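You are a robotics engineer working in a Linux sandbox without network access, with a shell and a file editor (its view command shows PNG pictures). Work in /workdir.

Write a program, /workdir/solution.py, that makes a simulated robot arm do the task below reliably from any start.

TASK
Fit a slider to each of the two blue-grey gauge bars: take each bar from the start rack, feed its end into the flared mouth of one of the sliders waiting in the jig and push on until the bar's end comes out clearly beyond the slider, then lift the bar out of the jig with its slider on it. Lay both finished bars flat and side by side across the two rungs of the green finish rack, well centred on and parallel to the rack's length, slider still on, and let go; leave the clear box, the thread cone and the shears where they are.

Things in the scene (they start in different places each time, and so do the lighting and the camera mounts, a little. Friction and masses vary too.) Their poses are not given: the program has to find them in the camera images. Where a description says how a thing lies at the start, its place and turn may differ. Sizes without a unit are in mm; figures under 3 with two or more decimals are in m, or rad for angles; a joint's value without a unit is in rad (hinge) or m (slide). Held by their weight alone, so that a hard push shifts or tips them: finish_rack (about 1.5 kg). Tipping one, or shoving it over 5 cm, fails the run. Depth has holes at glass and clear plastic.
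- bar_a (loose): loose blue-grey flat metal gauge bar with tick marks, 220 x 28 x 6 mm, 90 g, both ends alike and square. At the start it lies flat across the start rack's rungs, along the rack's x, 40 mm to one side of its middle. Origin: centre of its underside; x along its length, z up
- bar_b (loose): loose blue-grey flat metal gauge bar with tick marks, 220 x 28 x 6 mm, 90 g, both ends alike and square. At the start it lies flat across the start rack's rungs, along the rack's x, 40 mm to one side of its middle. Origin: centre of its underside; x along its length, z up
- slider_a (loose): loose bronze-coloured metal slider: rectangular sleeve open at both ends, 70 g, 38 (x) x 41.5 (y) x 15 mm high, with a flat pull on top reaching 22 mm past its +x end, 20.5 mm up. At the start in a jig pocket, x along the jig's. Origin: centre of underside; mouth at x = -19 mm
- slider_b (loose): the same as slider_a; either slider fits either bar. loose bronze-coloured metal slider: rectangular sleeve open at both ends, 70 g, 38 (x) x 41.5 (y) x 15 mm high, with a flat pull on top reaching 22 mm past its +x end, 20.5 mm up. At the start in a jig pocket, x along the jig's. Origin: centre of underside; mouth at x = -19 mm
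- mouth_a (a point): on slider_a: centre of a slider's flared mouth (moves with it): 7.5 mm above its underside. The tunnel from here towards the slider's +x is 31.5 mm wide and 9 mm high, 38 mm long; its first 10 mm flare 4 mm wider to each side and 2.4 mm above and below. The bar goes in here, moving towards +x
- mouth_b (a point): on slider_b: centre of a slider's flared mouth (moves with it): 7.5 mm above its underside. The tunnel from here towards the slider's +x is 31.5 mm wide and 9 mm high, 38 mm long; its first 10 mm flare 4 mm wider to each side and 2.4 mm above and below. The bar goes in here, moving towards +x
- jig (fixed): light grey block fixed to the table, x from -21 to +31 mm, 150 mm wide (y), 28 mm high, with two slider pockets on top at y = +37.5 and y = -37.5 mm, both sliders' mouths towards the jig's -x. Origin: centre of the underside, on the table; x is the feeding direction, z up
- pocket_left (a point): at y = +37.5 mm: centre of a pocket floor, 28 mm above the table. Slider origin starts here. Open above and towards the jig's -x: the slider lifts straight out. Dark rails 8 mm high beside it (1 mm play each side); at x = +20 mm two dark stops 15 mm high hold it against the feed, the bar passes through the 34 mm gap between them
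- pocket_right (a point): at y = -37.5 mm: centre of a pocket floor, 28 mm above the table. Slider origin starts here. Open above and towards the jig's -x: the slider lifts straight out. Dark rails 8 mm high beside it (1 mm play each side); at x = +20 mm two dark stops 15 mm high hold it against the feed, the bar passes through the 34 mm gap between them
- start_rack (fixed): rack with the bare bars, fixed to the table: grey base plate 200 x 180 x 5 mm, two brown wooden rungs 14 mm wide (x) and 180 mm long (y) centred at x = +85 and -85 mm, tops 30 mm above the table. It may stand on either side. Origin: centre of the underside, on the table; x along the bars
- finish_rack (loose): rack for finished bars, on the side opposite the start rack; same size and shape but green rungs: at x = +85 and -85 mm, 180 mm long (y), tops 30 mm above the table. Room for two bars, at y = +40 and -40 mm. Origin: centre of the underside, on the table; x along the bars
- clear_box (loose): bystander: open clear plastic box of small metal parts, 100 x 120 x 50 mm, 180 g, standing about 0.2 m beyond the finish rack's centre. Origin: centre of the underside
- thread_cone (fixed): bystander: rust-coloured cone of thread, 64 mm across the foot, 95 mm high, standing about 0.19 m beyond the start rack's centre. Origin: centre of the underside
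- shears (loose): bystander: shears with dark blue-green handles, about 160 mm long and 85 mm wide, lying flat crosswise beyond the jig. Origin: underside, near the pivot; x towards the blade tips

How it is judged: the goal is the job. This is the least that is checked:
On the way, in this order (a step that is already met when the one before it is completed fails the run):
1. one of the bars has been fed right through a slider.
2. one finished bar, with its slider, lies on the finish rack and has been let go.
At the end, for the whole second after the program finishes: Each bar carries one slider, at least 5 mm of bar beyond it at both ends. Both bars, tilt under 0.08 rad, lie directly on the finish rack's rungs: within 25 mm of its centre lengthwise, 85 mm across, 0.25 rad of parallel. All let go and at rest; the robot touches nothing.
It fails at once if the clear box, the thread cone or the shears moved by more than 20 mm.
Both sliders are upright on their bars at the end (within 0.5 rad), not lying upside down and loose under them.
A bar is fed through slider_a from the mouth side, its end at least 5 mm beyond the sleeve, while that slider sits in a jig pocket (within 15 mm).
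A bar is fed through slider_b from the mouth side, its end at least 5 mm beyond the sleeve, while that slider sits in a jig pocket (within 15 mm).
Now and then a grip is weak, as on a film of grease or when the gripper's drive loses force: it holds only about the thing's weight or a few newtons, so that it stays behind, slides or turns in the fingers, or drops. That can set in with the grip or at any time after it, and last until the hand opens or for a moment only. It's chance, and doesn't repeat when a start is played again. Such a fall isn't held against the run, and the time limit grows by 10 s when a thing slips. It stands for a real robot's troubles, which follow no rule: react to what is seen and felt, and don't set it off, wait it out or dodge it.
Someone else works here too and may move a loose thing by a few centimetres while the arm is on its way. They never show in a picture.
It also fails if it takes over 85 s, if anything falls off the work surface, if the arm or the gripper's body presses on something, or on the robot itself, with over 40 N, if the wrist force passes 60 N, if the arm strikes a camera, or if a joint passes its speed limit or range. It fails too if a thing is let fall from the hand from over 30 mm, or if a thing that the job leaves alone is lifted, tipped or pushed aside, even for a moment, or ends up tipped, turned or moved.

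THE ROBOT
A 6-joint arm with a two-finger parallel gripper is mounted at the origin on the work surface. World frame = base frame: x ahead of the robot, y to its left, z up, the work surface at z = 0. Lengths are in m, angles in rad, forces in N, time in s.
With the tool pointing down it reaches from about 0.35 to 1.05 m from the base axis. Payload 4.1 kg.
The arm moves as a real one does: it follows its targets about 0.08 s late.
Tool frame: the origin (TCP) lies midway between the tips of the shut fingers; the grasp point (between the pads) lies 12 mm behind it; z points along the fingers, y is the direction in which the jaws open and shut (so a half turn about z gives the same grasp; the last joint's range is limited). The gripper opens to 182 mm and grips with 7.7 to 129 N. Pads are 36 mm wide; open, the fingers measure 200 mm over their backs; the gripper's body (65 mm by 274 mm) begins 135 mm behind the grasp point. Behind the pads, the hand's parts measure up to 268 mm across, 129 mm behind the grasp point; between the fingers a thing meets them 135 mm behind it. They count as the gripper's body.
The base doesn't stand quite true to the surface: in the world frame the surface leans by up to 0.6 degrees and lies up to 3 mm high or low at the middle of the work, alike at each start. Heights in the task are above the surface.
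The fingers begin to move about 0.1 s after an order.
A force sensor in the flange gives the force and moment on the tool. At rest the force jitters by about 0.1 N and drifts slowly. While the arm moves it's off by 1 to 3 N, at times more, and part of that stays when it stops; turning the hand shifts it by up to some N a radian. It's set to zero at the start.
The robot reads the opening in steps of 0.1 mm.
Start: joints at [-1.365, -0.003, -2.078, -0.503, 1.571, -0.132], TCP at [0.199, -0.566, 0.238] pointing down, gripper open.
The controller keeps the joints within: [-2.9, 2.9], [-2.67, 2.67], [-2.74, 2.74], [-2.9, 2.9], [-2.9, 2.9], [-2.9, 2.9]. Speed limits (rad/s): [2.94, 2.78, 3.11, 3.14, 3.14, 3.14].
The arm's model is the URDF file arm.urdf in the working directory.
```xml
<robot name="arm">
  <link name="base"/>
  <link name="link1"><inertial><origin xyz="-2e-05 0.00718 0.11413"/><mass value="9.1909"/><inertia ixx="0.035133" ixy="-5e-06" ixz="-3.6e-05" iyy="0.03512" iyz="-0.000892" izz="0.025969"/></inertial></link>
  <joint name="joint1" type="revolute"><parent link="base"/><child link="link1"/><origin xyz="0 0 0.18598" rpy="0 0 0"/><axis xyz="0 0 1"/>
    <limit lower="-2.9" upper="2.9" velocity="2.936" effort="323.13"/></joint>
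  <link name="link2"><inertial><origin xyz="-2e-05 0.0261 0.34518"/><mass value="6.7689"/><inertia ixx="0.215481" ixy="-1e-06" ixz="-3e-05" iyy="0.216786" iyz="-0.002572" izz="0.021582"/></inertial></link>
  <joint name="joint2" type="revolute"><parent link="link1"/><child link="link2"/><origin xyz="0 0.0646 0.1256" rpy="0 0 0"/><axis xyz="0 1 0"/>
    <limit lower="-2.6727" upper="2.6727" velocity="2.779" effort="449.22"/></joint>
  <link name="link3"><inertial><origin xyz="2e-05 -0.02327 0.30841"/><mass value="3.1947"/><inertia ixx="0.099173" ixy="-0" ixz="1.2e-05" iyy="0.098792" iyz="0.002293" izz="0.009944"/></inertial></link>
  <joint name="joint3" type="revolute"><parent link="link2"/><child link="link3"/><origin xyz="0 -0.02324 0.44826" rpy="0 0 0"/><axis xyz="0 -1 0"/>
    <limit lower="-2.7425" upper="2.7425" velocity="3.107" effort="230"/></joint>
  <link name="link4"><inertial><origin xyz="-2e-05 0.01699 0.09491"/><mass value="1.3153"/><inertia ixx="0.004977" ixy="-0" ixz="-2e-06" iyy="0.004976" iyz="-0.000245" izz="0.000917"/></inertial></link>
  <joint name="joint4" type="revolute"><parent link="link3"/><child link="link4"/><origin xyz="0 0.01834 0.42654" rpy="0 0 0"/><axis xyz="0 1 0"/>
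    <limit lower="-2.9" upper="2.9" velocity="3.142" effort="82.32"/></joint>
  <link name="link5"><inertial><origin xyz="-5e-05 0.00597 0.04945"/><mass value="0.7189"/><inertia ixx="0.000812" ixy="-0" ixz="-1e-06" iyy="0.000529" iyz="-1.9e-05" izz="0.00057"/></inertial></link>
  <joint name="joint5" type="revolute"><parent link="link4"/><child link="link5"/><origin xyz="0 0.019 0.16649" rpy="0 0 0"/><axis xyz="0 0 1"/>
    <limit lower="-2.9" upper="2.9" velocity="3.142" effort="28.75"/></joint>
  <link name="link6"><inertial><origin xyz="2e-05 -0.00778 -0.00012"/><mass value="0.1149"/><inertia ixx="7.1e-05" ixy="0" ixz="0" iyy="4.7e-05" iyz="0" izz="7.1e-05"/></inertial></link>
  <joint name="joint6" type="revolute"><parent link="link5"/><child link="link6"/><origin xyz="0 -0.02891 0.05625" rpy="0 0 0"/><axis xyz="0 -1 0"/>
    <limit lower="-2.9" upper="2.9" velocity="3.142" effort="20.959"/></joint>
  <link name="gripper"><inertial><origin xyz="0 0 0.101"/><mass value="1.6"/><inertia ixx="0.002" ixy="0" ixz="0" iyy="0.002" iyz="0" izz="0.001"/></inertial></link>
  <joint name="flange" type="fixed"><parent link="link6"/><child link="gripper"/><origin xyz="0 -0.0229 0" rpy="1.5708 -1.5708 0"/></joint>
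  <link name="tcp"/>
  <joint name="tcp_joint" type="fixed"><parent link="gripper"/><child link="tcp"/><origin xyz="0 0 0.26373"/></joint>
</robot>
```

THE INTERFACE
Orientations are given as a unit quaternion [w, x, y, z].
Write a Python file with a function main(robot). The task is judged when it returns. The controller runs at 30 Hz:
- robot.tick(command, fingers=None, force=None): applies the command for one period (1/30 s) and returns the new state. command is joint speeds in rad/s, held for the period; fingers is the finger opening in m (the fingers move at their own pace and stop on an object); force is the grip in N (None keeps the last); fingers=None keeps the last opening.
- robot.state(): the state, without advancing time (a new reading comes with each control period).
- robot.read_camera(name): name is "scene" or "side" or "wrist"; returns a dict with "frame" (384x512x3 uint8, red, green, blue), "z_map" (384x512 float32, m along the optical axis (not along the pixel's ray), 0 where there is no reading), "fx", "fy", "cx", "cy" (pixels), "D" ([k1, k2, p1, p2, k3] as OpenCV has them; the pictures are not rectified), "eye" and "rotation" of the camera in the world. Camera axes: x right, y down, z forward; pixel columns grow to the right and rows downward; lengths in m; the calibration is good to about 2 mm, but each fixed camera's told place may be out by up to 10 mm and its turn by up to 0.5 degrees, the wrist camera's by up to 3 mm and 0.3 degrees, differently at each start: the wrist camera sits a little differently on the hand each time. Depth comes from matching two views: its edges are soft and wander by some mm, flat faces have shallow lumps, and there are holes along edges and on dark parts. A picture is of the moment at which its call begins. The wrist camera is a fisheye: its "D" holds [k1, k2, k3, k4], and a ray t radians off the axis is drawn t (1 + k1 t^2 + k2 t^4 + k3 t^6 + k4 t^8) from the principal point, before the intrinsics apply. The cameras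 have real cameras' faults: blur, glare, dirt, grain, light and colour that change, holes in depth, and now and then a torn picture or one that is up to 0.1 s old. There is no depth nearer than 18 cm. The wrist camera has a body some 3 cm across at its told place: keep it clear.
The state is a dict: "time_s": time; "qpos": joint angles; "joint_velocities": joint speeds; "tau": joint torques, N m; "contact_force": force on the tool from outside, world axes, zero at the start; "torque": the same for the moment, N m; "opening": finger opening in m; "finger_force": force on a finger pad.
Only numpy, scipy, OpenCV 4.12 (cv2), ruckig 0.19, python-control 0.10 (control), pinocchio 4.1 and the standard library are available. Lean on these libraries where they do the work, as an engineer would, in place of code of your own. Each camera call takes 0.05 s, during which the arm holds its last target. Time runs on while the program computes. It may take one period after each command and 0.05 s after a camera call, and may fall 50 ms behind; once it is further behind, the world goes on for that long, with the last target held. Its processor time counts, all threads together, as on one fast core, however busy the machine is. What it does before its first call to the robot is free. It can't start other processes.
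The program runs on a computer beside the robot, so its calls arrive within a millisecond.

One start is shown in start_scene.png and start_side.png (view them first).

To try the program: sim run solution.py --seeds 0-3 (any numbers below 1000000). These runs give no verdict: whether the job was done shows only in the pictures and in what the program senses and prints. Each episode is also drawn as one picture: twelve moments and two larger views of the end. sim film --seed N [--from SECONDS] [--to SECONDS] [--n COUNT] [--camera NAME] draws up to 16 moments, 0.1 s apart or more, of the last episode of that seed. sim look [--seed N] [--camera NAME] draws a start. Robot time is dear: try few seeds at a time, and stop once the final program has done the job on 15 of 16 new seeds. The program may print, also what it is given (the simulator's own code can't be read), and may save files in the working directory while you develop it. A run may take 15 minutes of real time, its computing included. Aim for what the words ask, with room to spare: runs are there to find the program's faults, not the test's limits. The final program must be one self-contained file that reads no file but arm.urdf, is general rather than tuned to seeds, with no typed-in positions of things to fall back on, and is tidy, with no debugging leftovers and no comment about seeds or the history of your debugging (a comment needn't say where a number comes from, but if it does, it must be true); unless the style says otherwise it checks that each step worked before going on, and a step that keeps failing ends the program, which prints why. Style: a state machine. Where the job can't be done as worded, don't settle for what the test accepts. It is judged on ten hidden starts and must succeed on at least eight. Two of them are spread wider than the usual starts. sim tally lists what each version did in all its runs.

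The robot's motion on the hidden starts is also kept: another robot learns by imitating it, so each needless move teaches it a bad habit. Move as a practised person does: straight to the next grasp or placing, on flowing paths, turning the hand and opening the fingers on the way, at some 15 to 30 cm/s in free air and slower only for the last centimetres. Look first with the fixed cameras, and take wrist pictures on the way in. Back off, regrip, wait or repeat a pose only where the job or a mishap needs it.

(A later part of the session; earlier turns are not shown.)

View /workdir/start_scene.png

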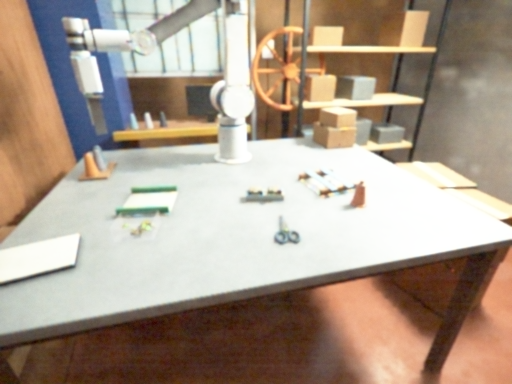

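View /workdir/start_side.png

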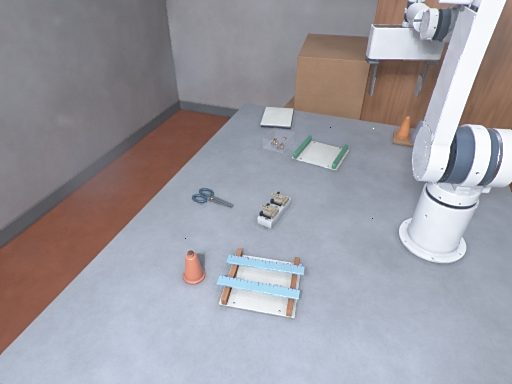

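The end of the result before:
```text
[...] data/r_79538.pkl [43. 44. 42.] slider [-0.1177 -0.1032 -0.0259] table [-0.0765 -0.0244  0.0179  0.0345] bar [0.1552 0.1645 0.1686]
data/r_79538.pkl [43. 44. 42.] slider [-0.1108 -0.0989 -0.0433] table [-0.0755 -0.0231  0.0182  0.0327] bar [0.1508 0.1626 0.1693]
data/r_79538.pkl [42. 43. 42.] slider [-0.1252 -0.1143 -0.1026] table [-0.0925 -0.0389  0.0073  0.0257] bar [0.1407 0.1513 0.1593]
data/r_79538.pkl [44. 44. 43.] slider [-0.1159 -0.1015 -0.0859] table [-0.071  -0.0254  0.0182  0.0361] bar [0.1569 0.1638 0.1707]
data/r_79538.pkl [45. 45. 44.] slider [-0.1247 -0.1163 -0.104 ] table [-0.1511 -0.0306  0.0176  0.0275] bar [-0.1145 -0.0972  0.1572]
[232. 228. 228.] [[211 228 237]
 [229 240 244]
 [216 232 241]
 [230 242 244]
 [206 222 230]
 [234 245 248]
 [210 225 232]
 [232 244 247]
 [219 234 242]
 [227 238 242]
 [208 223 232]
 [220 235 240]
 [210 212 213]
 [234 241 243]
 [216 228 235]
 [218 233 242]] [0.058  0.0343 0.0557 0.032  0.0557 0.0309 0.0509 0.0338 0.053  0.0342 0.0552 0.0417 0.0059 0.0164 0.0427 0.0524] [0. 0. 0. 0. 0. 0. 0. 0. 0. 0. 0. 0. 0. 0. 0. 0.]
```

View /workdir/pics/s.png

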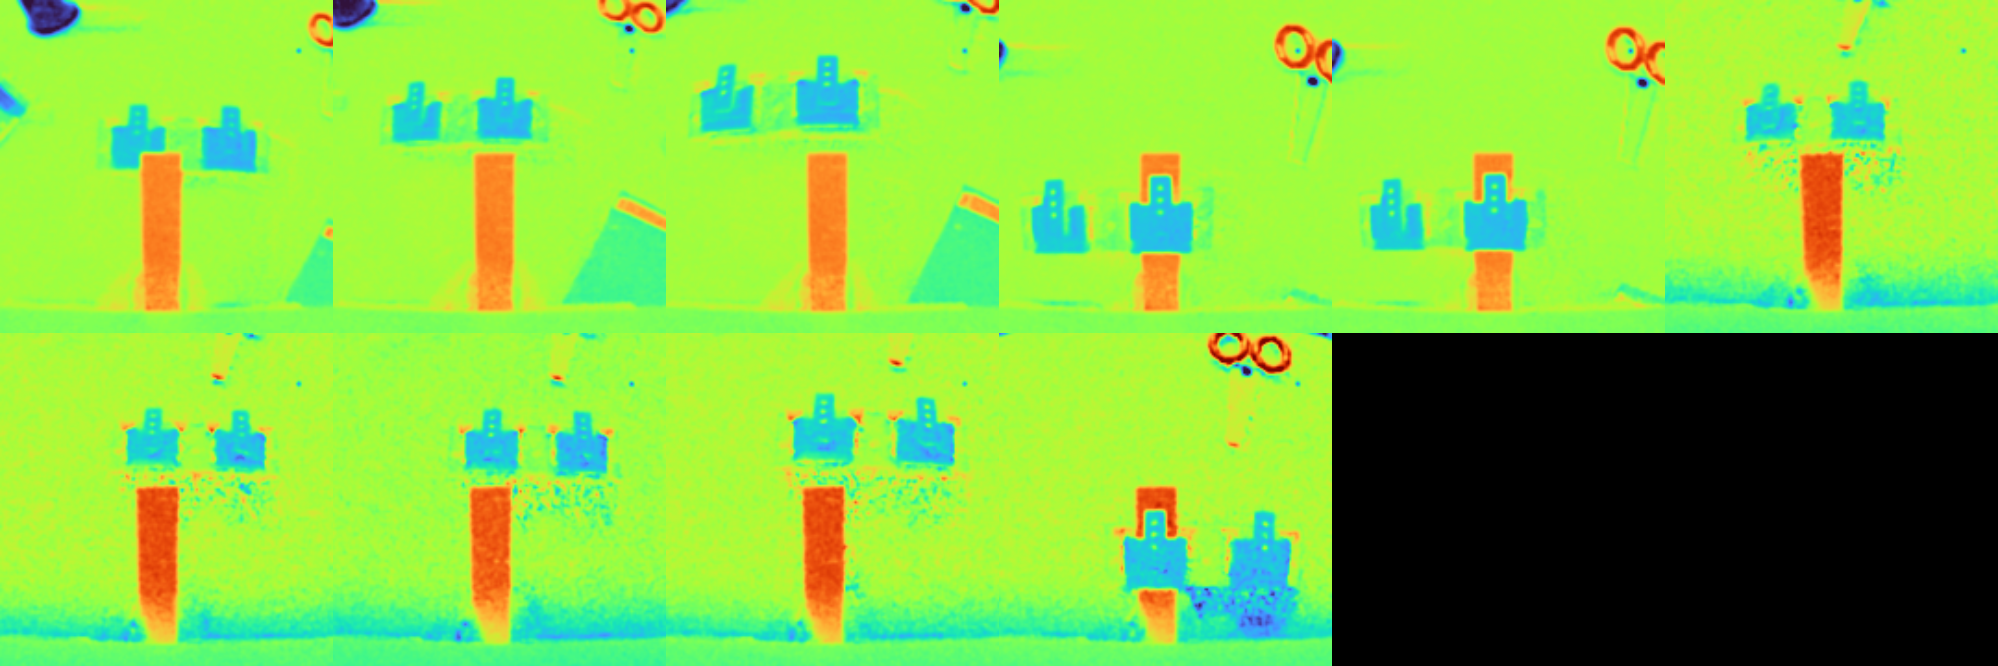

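```bash
cd /workdir; python3 - <<'E'
s=open('solution.py').read()
def rep(a,b):
    global s
    assert s.count(a)==1,a
    s=s.replace(a,b)
rep('''        white = np.maximum(np.median(shot["frame"][::3, ::3][bare], axis=0), 1)
        colour = cv2.transform(shot["frame"].astype("f4"), np.diag(1 / white))
''','''        colour = cv2.LUT(shot["frame"], self.UNCLIP)
        colour = cv2.transform(colour, np.diag(1 / np.median(colour[::3, ::3][bare], axis=0)))
''')
rep('''colours relative to the table's."""
''','''colours relative to the table's."""
    UNCLIP = np.arctanh(np.arange(0.5, 256) / 262).astype("f4")     # restores washed-out highlights
''')
rep('''        self.blue = ramp(coolness, 0.03, 0.10) * (1 - self.green)
        self.bronze = ramp(-coolness, 0.07, 0.15)
''','''        self.blue = ramp(coolness, 0.04, 0.11) * (1 - self.green)
        # Shadows on the table and the hand's body, which has no depth and fills the lower part, look warm too.
        clear_of_hand = np.maximum.accumulate(depth[::-1] > 0)[::-1]
        self.bronze = ramp(-coolness, 0.04, 0.10) * (clear_of_hand & (self.height > 0.009))
''')
rep('''    xs = np.arange(-0.15, 0.15, 0.001)
''','''    xs = np.arange(-BAR_LENGTH / 2, BAR_LENGTH / 2, 0.001)
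''')
rep('''    cover = np.convolve(cover, np.ones(39) / 39, "same") * (np.abs(xs) < (BAR_LENGTH + SLEEVE_LENGTH) / 2)
''','''    cover = np.convolve(cover, np.ones(39) / 39, "same")
''')
rep("[0.7, 0.5, 0.6, 2.5, 1.5]","[0.7, 0.5, 0.9, 2.5, 1.5]");rep("[4.0, 4.0, 4.0, 15.0, 10.0]","[4.0, 4.0, 7.0, 15.0, 10.0]")
rep("0.28, 0.15, 0.06, 0.015","0.28, 0.13, 0.06, 0.015")
rep('''        arm.vertically(CRUISE - 0.012 if self.held else CRUISE + 0.01)
        here, there = arm.position[:2], goal.translation[:2]
''','''        here, there = arm.position[:2], goal.translation[:2]
        cruise = CRUISE - 0.012 if self.held else CRUISE + 0.01
        sinking = (arm.position[2] - cruise) * FAST / max(np.linalg.norm(there - here), 0.01)
        arm.vertically(cruise, np.clip(sinking, 0.03, FAST) if sinking > 0 else GENTLE)
''')
rep("arm.run(until=lambda: arm.gap < 0.012)","arm.run(until=lambda: arm.gap < 0.022)")
rep("arm.gap < 0.002 or arm.drop < 0.036","arm.gap < 0.003 or arm.drop < 0.036")
rep('''                arm.run(until=lambda: arm.gap < 0.003)
                arm.vertically(z)
''','''                arm.vertically(z)
''')
rep('''"the bar", "search")
        arm.run()
''','''"the bar", "search")
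        arm.run(until=lambda: arm.drop < 0.001 and arm.gap < 0.001)
''')
open('solution.py','w').write(s)
E
python3 dev/t1.py | cut -c1-150 | grep -v -E "^(bar|grip|lift|fin)" ; sim run dev/rec.py --seeds 0-3 | grep -v -E "held|drawn"
```

```text
side  [('start', [0.45, 0.385, -0.3]), ('finish', [0.475, -0.145, 0.15]), ('jig', [0.54, 0.115, 0.51])] 0.03 0.28
scene [('start', [0.445, 0.385, -0.3]), ('finish', [0.5, -0.17, 0.15]), ('jig', [0.56, 0.095, 0.54])] 0.02 0.26
side  [('start', [0.475, -0.38, -0.0]), ('finish', [0.425, 0.365, -0.21]), ('jig', [0.5, 0.095, -0.0])] 0.02 0.26
scene [('start', [0.465, -0.385, -0.0]), ('finish', [0.45, 0.35, -0.18]), ('jig', [0.52, 0.07, 0.09])] 0.02 0.26
side  [('start', [0.57, -0.375, 0.24]), ('finish', [0.555, 0.41, -0.06]), ('jig', [0.645, -0.065, 0.09])] 0.02 0.27
scene [('start', [0.58, -0.38, 0.27]), ('finish', [0.6, 0.375, -0.06]), ('jig', [0.68, -0.075, -0.0])] 0.02 0.26
side  [('start', [0.505, 0.275, -0.09]), ('finish', [0.435, -0.205, -0.09]), ('jig', [0.53, 0.06, -0.09])] 0.02 0.27
scene [('start', [0.48, 0.27, -0.09]), ('finish', [0.46, -0.24, -0.12]), ('jig', [0.535, 0.035, -0.42])] 0.02 0.25
side  [('start', [0.47, -0.18, 0.15]), ('finish', [0.59, 0.36, 0.27]), ('jig', [0.545, 0.035, -0.0])] 0.02 0.26
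scene [('start', [0.455, -0.185, 0.15]), ('finish', [0.595, 0.345, 0.27]), ('jig', [0.555, 0.02, -0.27])] 0.02 0.24
side  [('start', [0.47, -0.23, -0.15]), ('finish', [0.495, 0.315, 0.21]), ('jig', [0.625, 0.0, 0.27])] 0.02 0.24
scene [('start', [0.46, -0.23, -0.15]), ('finish', [0.515, 0.295, 0.27]), ('jig', [0.64, -0.01, 0.21])] 0.02 0.24
side  [('start', [0.59, -0.32, -0.12]), ('finish', [0.55, 0.275, -0.27]), ('jig', [0.585, -0.105, 0.15])] 0.02 0.24
scene [('start', [0.585, -0.335, -0.15]), ('finish', [0.58, 0.24, -0.24]), ('jig', [0.61, -0.13, 0.21])] 0.02 0.24
side  [('start', [0.545, 0.29, -0.24]), ('finish', [0.49, -0.32, -0.18]), ('jig', [0.675, -0.075, 0.15])] 0.02 0.24
scene [('start', [0.525, 0.3, -0.21]), ('finish', [0.51, -0.34, -0.21]), ('jig', [0.685, -0.085, 0.15])] 0.02 0.23
side  [('start', [0.5, 0.37, -0.24]), ('finish', [0.455, -0.33, -0.24]), ('jig', [0.54, -0.095, -0.0])] 0.02 0.23
scene [('start', [0.475, 0.38, -0.24]), ('finish', [0.465, -0.34, -0.27]), ('jig', [0.545, -0.105, -0.0])] 0.02 0.23
side  [('start', [0.55, 0.335, -0.24]), ('finish', [0.445, -0.22, 0.21]), ('jig', [0.615, 0.1, -0.21])] 0.02 0.23
scene [('start', [0.55, 0.335, -0.27]), ('finish', [0.485, -0.25, 0.21]), ('jig', [0.635, 0.08, -0.0])] 0.02 0.23
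side  [('start', [0.435, 0.36, 0.18]), ('finish', [0.54, -0.285, -0.06]), ('jig', [0.6, -0.075, -0.27])] 0.02 0.22
scene [('start', [0.425, 0.37, 0.18]), ('finish', [0.575, -0.29, -0.06]), ('jig', [0.63, -0.08, -0.48])] 0.02 0.23
side  [('start', [0.48, 0.205, -0.27]), ('finish', [0.45, -0.28, -0.21]), ('jig', [0.525, -0.09, 0.27])] 0.02 0.24
scene [('start', [0.46, 0.2, -0.24]), ('finish', [0.46, -0.305, -0.24]), ('jig', [0.525, -0.105, 0.51])] 0.02 0.24
jig90_mov  6 6 ms [([9.5, -0.0, 10.5, -2.8, -2.8], None)] 2 JIG None 10 ms
jig90_mov  5 6 ms [([9.6, -0.0, 10.6, -2.5, -2.1], None)] 2 JIG [546.5  97.8  36.  541.4  -0. ] 11 ms
jig90_mov  5 3 ms [([9.6, 0.1, 10.6, -6.0, -1.5], None)] 1 JIG [544.5  98.5  36.2 527.9  -0. ] 11 ms
jig90_mov  6 4 ms [([9.8, 0.1, 10.6, -6.0, -2.7], None)] 1 JIG [543.4  98.5  35.9 533.7  -0. ] 11 ms
jig90      5 4 ms [([10.2, 0.0, 10.7, -4.3, -0.9], None)] 1 JIG [543.3  98.6  35.8 532.9  -0. ] 11 ms
jig50      5 4 ms [([9.4, 0.1, 10.6, -5.4, -2.2], None)] 1 JIG [543.6  98.6  35.8 534.   -0. ] 11 ms
jig32      5 3 ms [([9.6, -0.0, 10.6, -4.1, -2.6], None)] 1 JIG [543.7  98.6  35.8 532.9  -0. ] 12 ms
jigover    6 4 ms [([9.8, -0.1, 10.6, -3.7, -0.7], None)] 1 JIG [544.3  97.5  36.5 529.5  -0. ] 11 ms
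jig90_mov  5 7 ms [([10.6, 3.0, 6.0, 8.9, 2.5], None)] 2 JIG [647.9 -61.   32.2  69.6  -0. ] 11 ms
jig90_mov  6 4 ms [([10.4, 2.9, 6.0, 9.7, 2.9], None)] 1 JIG [649.4 -63.7  33.3  79.3  -0. ] 12 ms
jig90_mov  5 4 ms [([10.4, 3.0, 6.0, 8.0, 3.5], None)] 1 JIG [650.6 -64.1  33.5  74.7  -0. ] 12 ms
jig90      6 4 ms [([10.3, 2.9, 6.0, 8.0, 2.8], None)] 1 JIG [651.1 -64.9  33.6  79.   -0. ] 11 ms
jig50      5 4 ms [([10.3, 2.9, 6.0, 7.8, 2.6], None)] 1 JIG [651.4 -64.7  33.7  75.3  -0. ] 11 ms
jig32      5 4 ms [([10.4, 2.8, 6.1, 7.9, 3.5], None)] 1 JIG [651.6 -64.9  33.8  71.3  -0. ] 11 ms
jigover    6 5 ms [([10.4, 2.8, 5.9, 9.2, 1.1], None)] 1 JIG [651.  -66.1  34.2  70.8  -0. ] 12 ms
jig90_mov  5 6 ms [([-9.5, -0.1, 9.9, -3.1, -2.0], None)] 2 JIG None 9 ms
jig90_mov  5 6 ms [([-9.5, 0.1, 9.9, -5.1, -2.9], None)] 2 JIG None 9 ms
jig90_mov  5 4 ms [([-9.5, 0.0, 9.9, -4.7, -2.0], None)] 1 JIG None 11 ms
jig90_mov  5 3 ms [([-9.4, 0.1, 10.0, -5.9, -0.0], None)] 1 JIG [ 531.1 -107.    36.3  -53.9    0. ] 11 ms
jig90_mov  5 3 ms [([-9.8, -0.0, 9.9, -4.6, -2.1], None)] 1 JIG [ 530.3 -106.5   35.6  -51.7    0. ] 10 ms
jig90      5 3 ms [([-9.6, 0.0, 9.8, -5.4, -3.2], None)] 1 JIG [ 530.3 -106.2   35.5  -54.4    0. ] 11 ms
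jig50      5 3 ms [([-9.6, 0.0, 9.8, -5.4, -3.8], None)] 1 JIG [ 530.7 -106.    35.3  -56.7    0. ] 10 ms
jig32      5 3 ms [([-9.5, -0.0, 9.9, -5.0, -1.7], None)] 1 JIG [ 530.7 -106.    35.2  -54.3    0. ] 11 ms
jigover    5 5 ms [([-9.4, 0.0, 9.9, -5.5, -0.6], None)] 1 JIG None 9 ms
seed 0: ran (24.56 s, 0.24 s of it while the program computed)
  peaks (forces smoothed over 0.04 s; joint_speed as a share of its limit): {'wrist_N': 19.4, 'joint_speed': 0.45}
  printed:
      0.0 s  survey
      0.0 s  choose
      0.0 s  pick
       seen [ 445.6  339.    22.2 -304.9   50.5]
       seen [ 446.2  339.1   22.3 -306.1   51.8]
      5.3 s  feed
       seen [437.6  -9.5  24.2 540.   51.9]
       seen [437.   -8.9  24.3 536.3  55. ]
      9.8 s  place
       seen [ 486.2 -208.9   21.   144.7   52.7]
       seen [ 485.4 -206.6   20.9  146.    52.5]
     12.1 s  inspect
       laid [-2.5  0.  -0.2 -2.4  3.3] 0.05200000000000014
     12.4 s  choose
     12.4 s  pick
       seen [ 456.   421.3   24.2 -259.3  144.2]
       seen [ 456.2  421.6   24.4 -255.6  150.9]
     16.5 s  feed
       seen [397.7  54.8  30.2 531.  159.1]
       seen [397.6  55.4  30.3 530.7 161.2]
     21.0 s  place
       seen None
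       seen [ 473.9 -130.3   27.   146.3  160.1]
       seen [ 473.7 -130.3   27.   148.3  160.9]
     23.2 s  place: unexpected force [-8.8  4.  30.7] N
     23.2 s  search
     23.2 s  search: not written
    Giving up in state search: not written
    key 77935
seed 1: ran (22.07 s, 0.26 s of it while the program computed)
  peaks (forces smoothed over 0.04 s; joint_speed as a share of its limit): {'wrist_N': 3.88, 'joint_speed': 0.19}
  printed:
      0.0 s  survey
      0.0 s  choose
      0.0 s  pick
       seen [ 568.6 -332.7   16.5  260.5    2.4]
       seen [ 568.7 -333.3   16.8  259.2    4.4]
      3.5 s  feed
       seen [502.9 -38.1  20.1  67.6   1.3]
       seen [ 5.035e+02 -4.020e+01  2.020e+01  7.010e+01 -3.000e-01]
      8.0 s  place
       seen [563.3 443.   20.  -41.4   2.6]
       seen [564.  442.7  20.5 -49.7   2. ]
     11.0 s  inspect
       laid [-1.5 -0.  -0.1 -1.4 -1.1] 0.04900000000000014
     11.3 s  choose
     11.3 s  pick
       seen [ 582.1 -413.8   17.1  321.3    8.5]
       seen [ 582.2 -418.    16.6  291.7    4. ]
       seen [ 581.2 -413.1   16.8  296.5    2.7]
       seen [ 581.5 -412.9   16.8  295.4    2.8]
     16.6 s  feed
       seen [ 507.7 -114.8   20.1   75.8    0. ]
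       seen [ 5.084e+02 -1.151e+02  2.010e+01  7.370e+01  3.000e-01]
     20.7 s  feed: the bar has not come far enough through the slider
     20.7 s  back_out
     20.7 s  back_out: not written
    Giving up in state back_out: not written
    key 79538
seed 2: ran (27.18 s, 0.27 s of it while the program computed)
  peaks (forces smoothed over 0.04 s; joint_speed as a share of its limit): {'wrist_N': 3.87, 'joint_speed': 0.25}
  printed:
      0.0 s  survey
      0.0 s  choose
      0.0 s  pick
       seen [ 478.2  329.5   22.7 -247.2   94.8]
       seen [ 478.5  330.3   23.1 -248.8   97.2]
      5.4 s  feed
       seen [ 382.2 -138.2   25.1  -41.5  100.5]
       seen [ 382.  -135.7   24.7  -54.6   99.3]
     10.3 s  place
       seen [ 434.4 -391.3   23.8 -254.4   97.9]
       seen [ 433.9 -391.5   21.5 -255.2  100.2]
       seen [ 433.4 -390.8   21.4 -262.7   97.5]
     12.6 s  inspect
       laid [-2.4  0.  -0.5  0.8  1.2] 0.05100000000000015
     12.9 s  choose
     12.9 s  pick
       seen [ 495.5  407.9   25.  -206.9  196.2]
       seen [ 496.   408.3   25.4 -208.   197.2]
     17.6 s  feed
       seen [385.1 -60.7  27.8 -51.3 199.9]
       seen [385.  -60.6  27.6 -51.4 199.9]
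     22.5 s  place
       seen None
       seen [ 454.  -312.4   25.5 -242.2  199.6]
       seen [ 453.9 -312.    24.5 -256.3  198.9]
     25.0 s  inspect
       laid [-1.9  0.  -1.   1.   3.3] 0.05050000000000015
     25.9 s  choose
    Both bars lie on the finish rack with their sliders on.
    key 81830
seed 3: ran (11.53 s, 0.25 s of it while the program computed)
  peaks (forces smoothed over 0.04 s; joint_speed as a share of its limit): {'wrist_N': 15.0, 'joint_speed': 0.25}
  printed:
      0.0 s  survey
      0.0 s  choose
      0.0 s  pick
       seen [ 474.5 -343.9   21.2   50.6  204.5]
       seen [ 474.7 -344.2   21.2   46.3  206.1]
      3.2 s  feed
       seen [351.6 107.8  24.6  42.4 198.7]
       seen [351.8 107.2  24.8  42.5 200.6]
      8.2 s  place
       seen [ 436.3  397.9   22.9 -195.3  197. ]
       seen [ 436.5  398.5   23.5 -201.5  197. ]
     10.2 s  place: unexpected force [ 0.5 -0.1 16.5] N
     10.2 s  search
     10.2 s  search: not written
    Giving up in state search: not written
    key 78201
4 run
```

```bash
cd /workdir; python3 dev/show.py 77935,79538 16 99; cp pics/s.png pics/s1.png; cp pics/p.png pics/p1.png;  python3 dev/show.py 78201 6 99; sim film --seed 0 --from 21.5 --to 23.4 --n 6 --camera side
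```

View /workdir/pics/s1.png

View /workdir/pics/p1.png

View /workdir/pics/p.png

```text
picture: /workdir/pics/part_0_0.png
```

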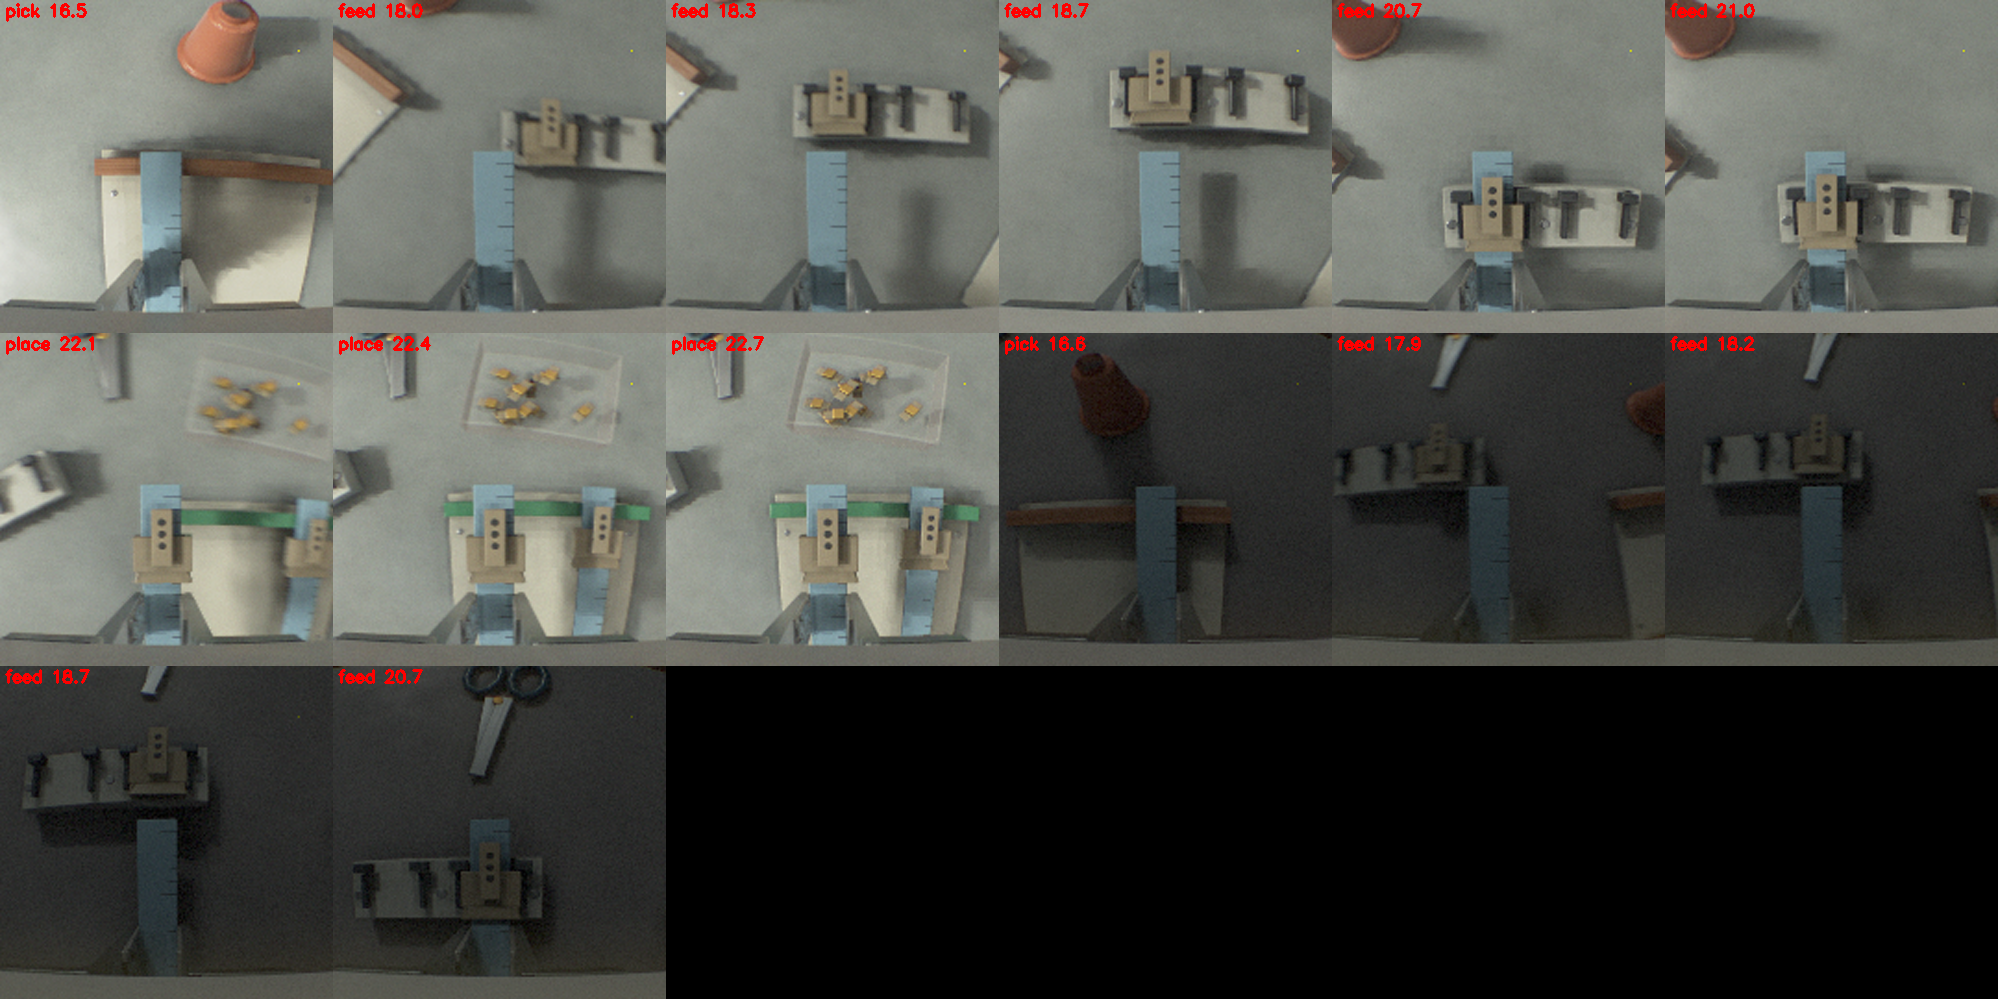

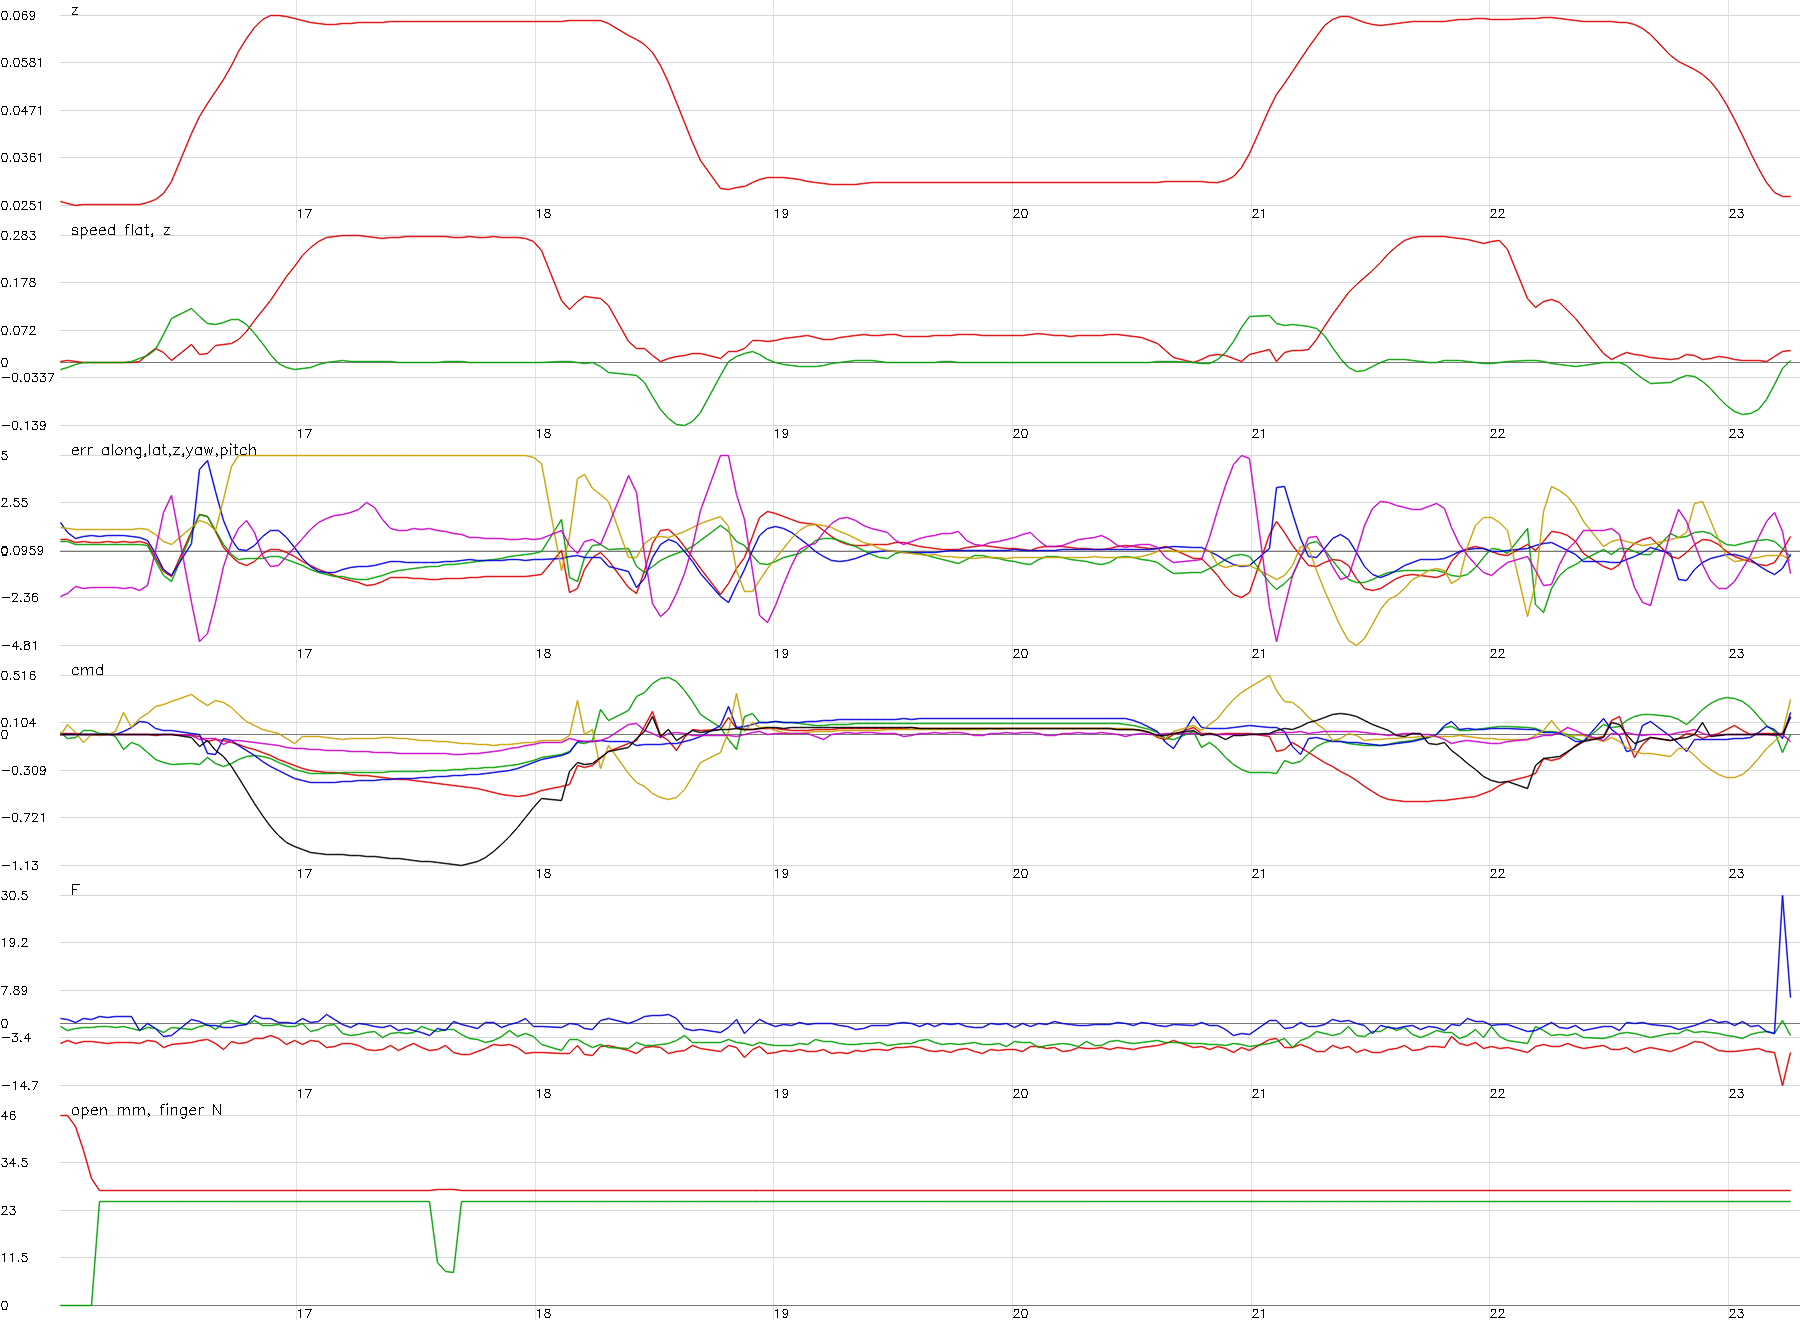

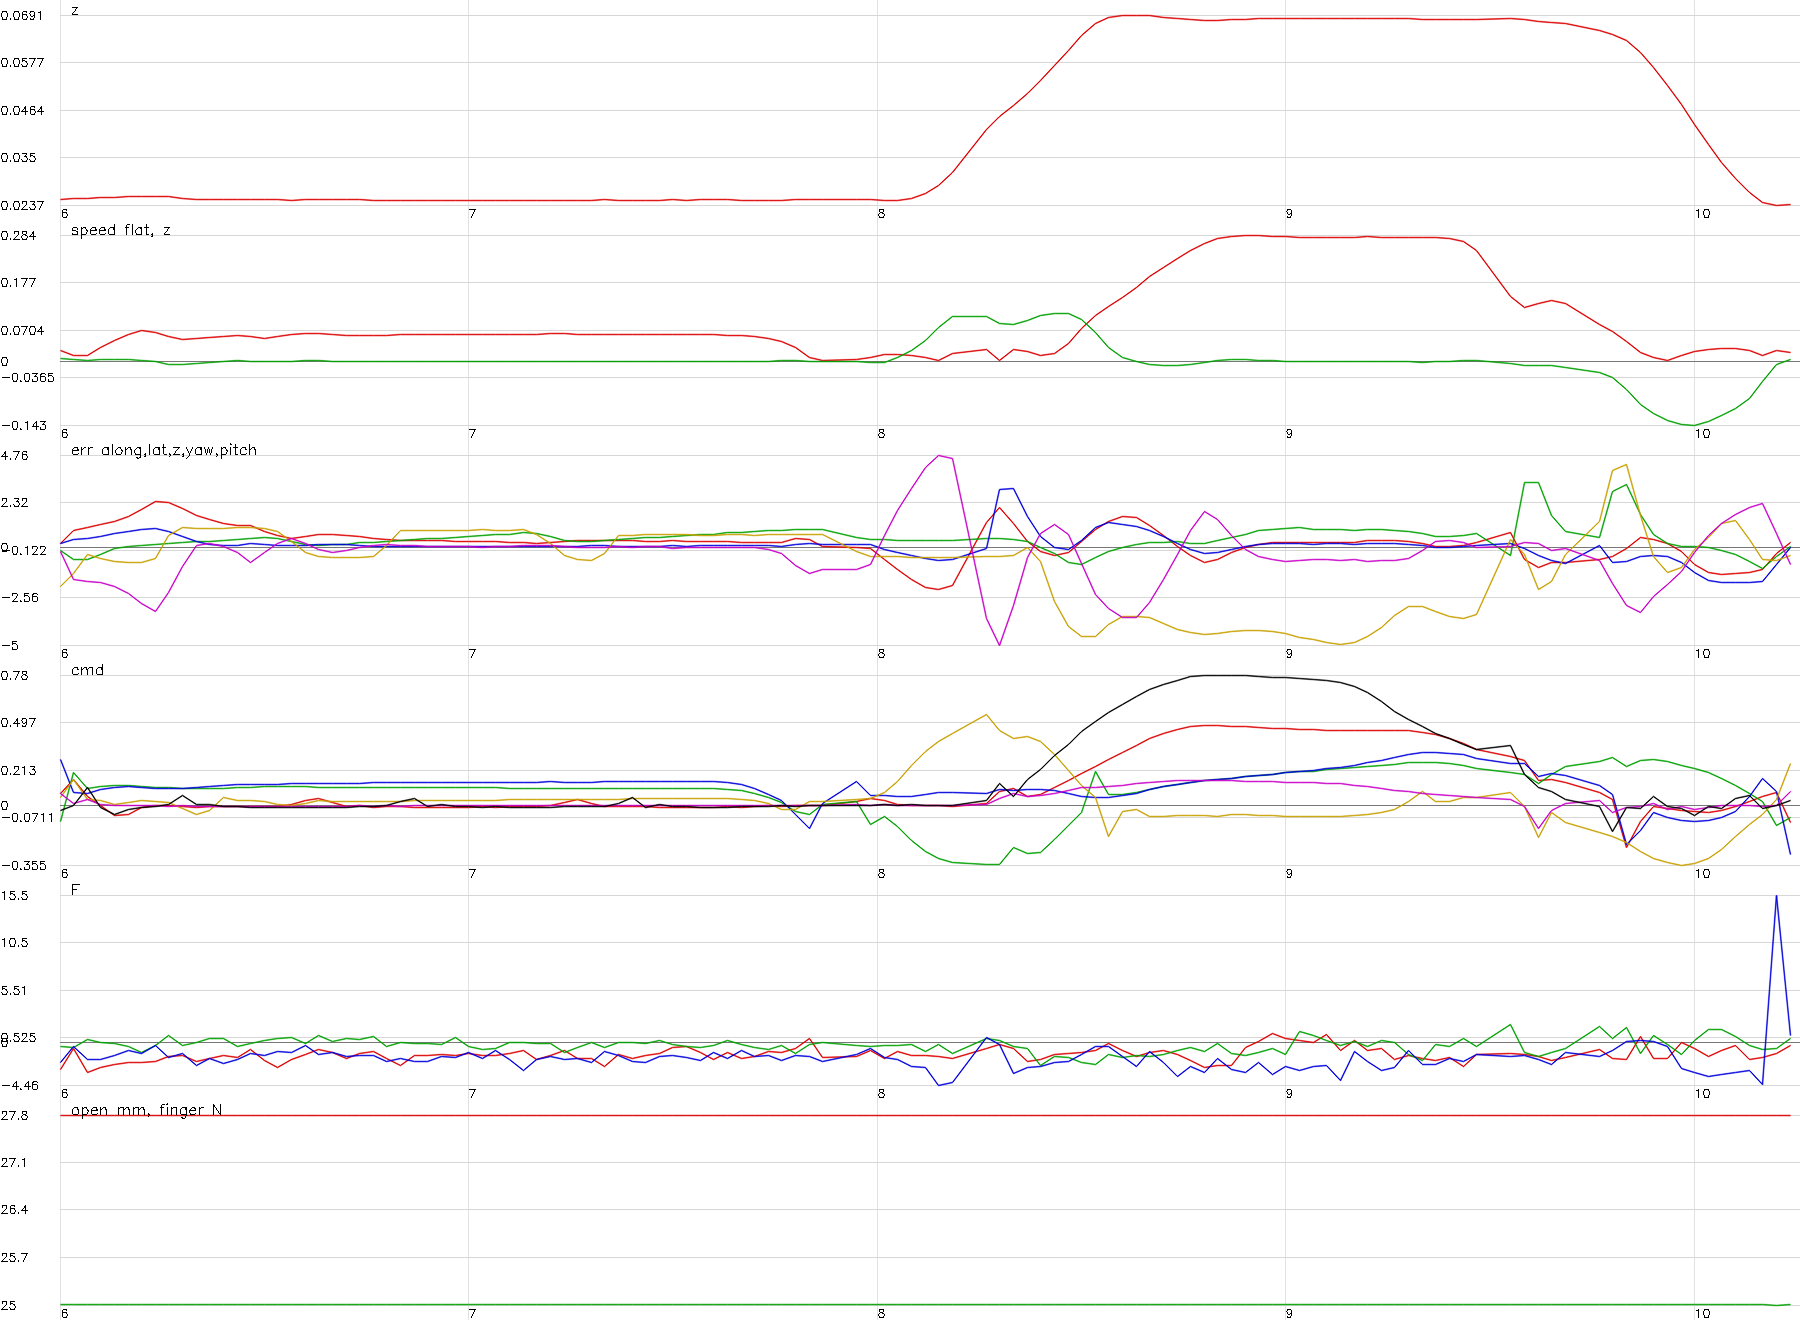

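```bash
cd /workdir; cat > dev/d1.py <<'E'
from show import *
o=load(79538);ims=[]
for d in [o['pics'][-1]]+[p for p in o['pics'] if p['tag']=='place'][:2]+[p for p in o['pics'] if p['tag']=='pick'][3:6]:
    cam=S.Camera(d);H=S.KINEMATICS.hand(d['state']['qpos']);pic=S.Picture(cam,d,(H*S.frame(.06)).translation,.26)
    c=cv2.LUT(d['frame'],pic.UNCLIP);bare=pic.valid&(abs(pic.height)<.003);c/=np.median(c[bare],0);r,g,b=cv2.split(cv2.GaussianBlur(c,(0,0),.9));k=(b-r)/(b+r+.1)
    a=[np.uint8(np.clip(c[...,::-1]*110,0,255)),cv2.applyColorMap(np.uint8(np.clip(k/.5+.5,0,1)*255),cv2.COLORMAP_TURBO),np.uint8(np.dstack([pic.blue,pic.green,pic.bronze])*255),hmap(d,-.01,.1)]
    ims.append(np.vstack([cv2.resize(x[80:240,170:340],None,fx=2,fy=2) for x in a]))
    print(d['state']['time_s'],[((S.coords(b.pose)*1e3).round(1),b.slider) for b in S.find_bars(pic,S.coords(H)[3])])
cv2.imwrite('pics/s.png',np.hstack(ims))
E
python3 dev/d1.py
```

View /workdir/pics/s.png

```text
20.6917 [(array([804.4, -94.9,  14.2,  31. , 111.7]), None), (array([ 807.8, -117.5,   12.3,  -32.1,  116.5]), None)]
9.9417 [(array([560.4, 396.3,  81.9, -61.8,  -1.5]), np.float64(0.04850000000000015))]
10.225 [(array([558.8, 437.3,  80.4, -47.6,  -0.1]), np.float64(0.04900000000000014))]
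14.5583 [(array([ 577.4, -415.4,   31.1,  321.3,    8.3]), None)]
14.875 [(array([ 577.5, -419.4,   30.6,  291.7,    4.2]), None)]
15.2917 [(array([ 576.4, -414.6,   30.8,  296.5,    2.8]), None)]
```

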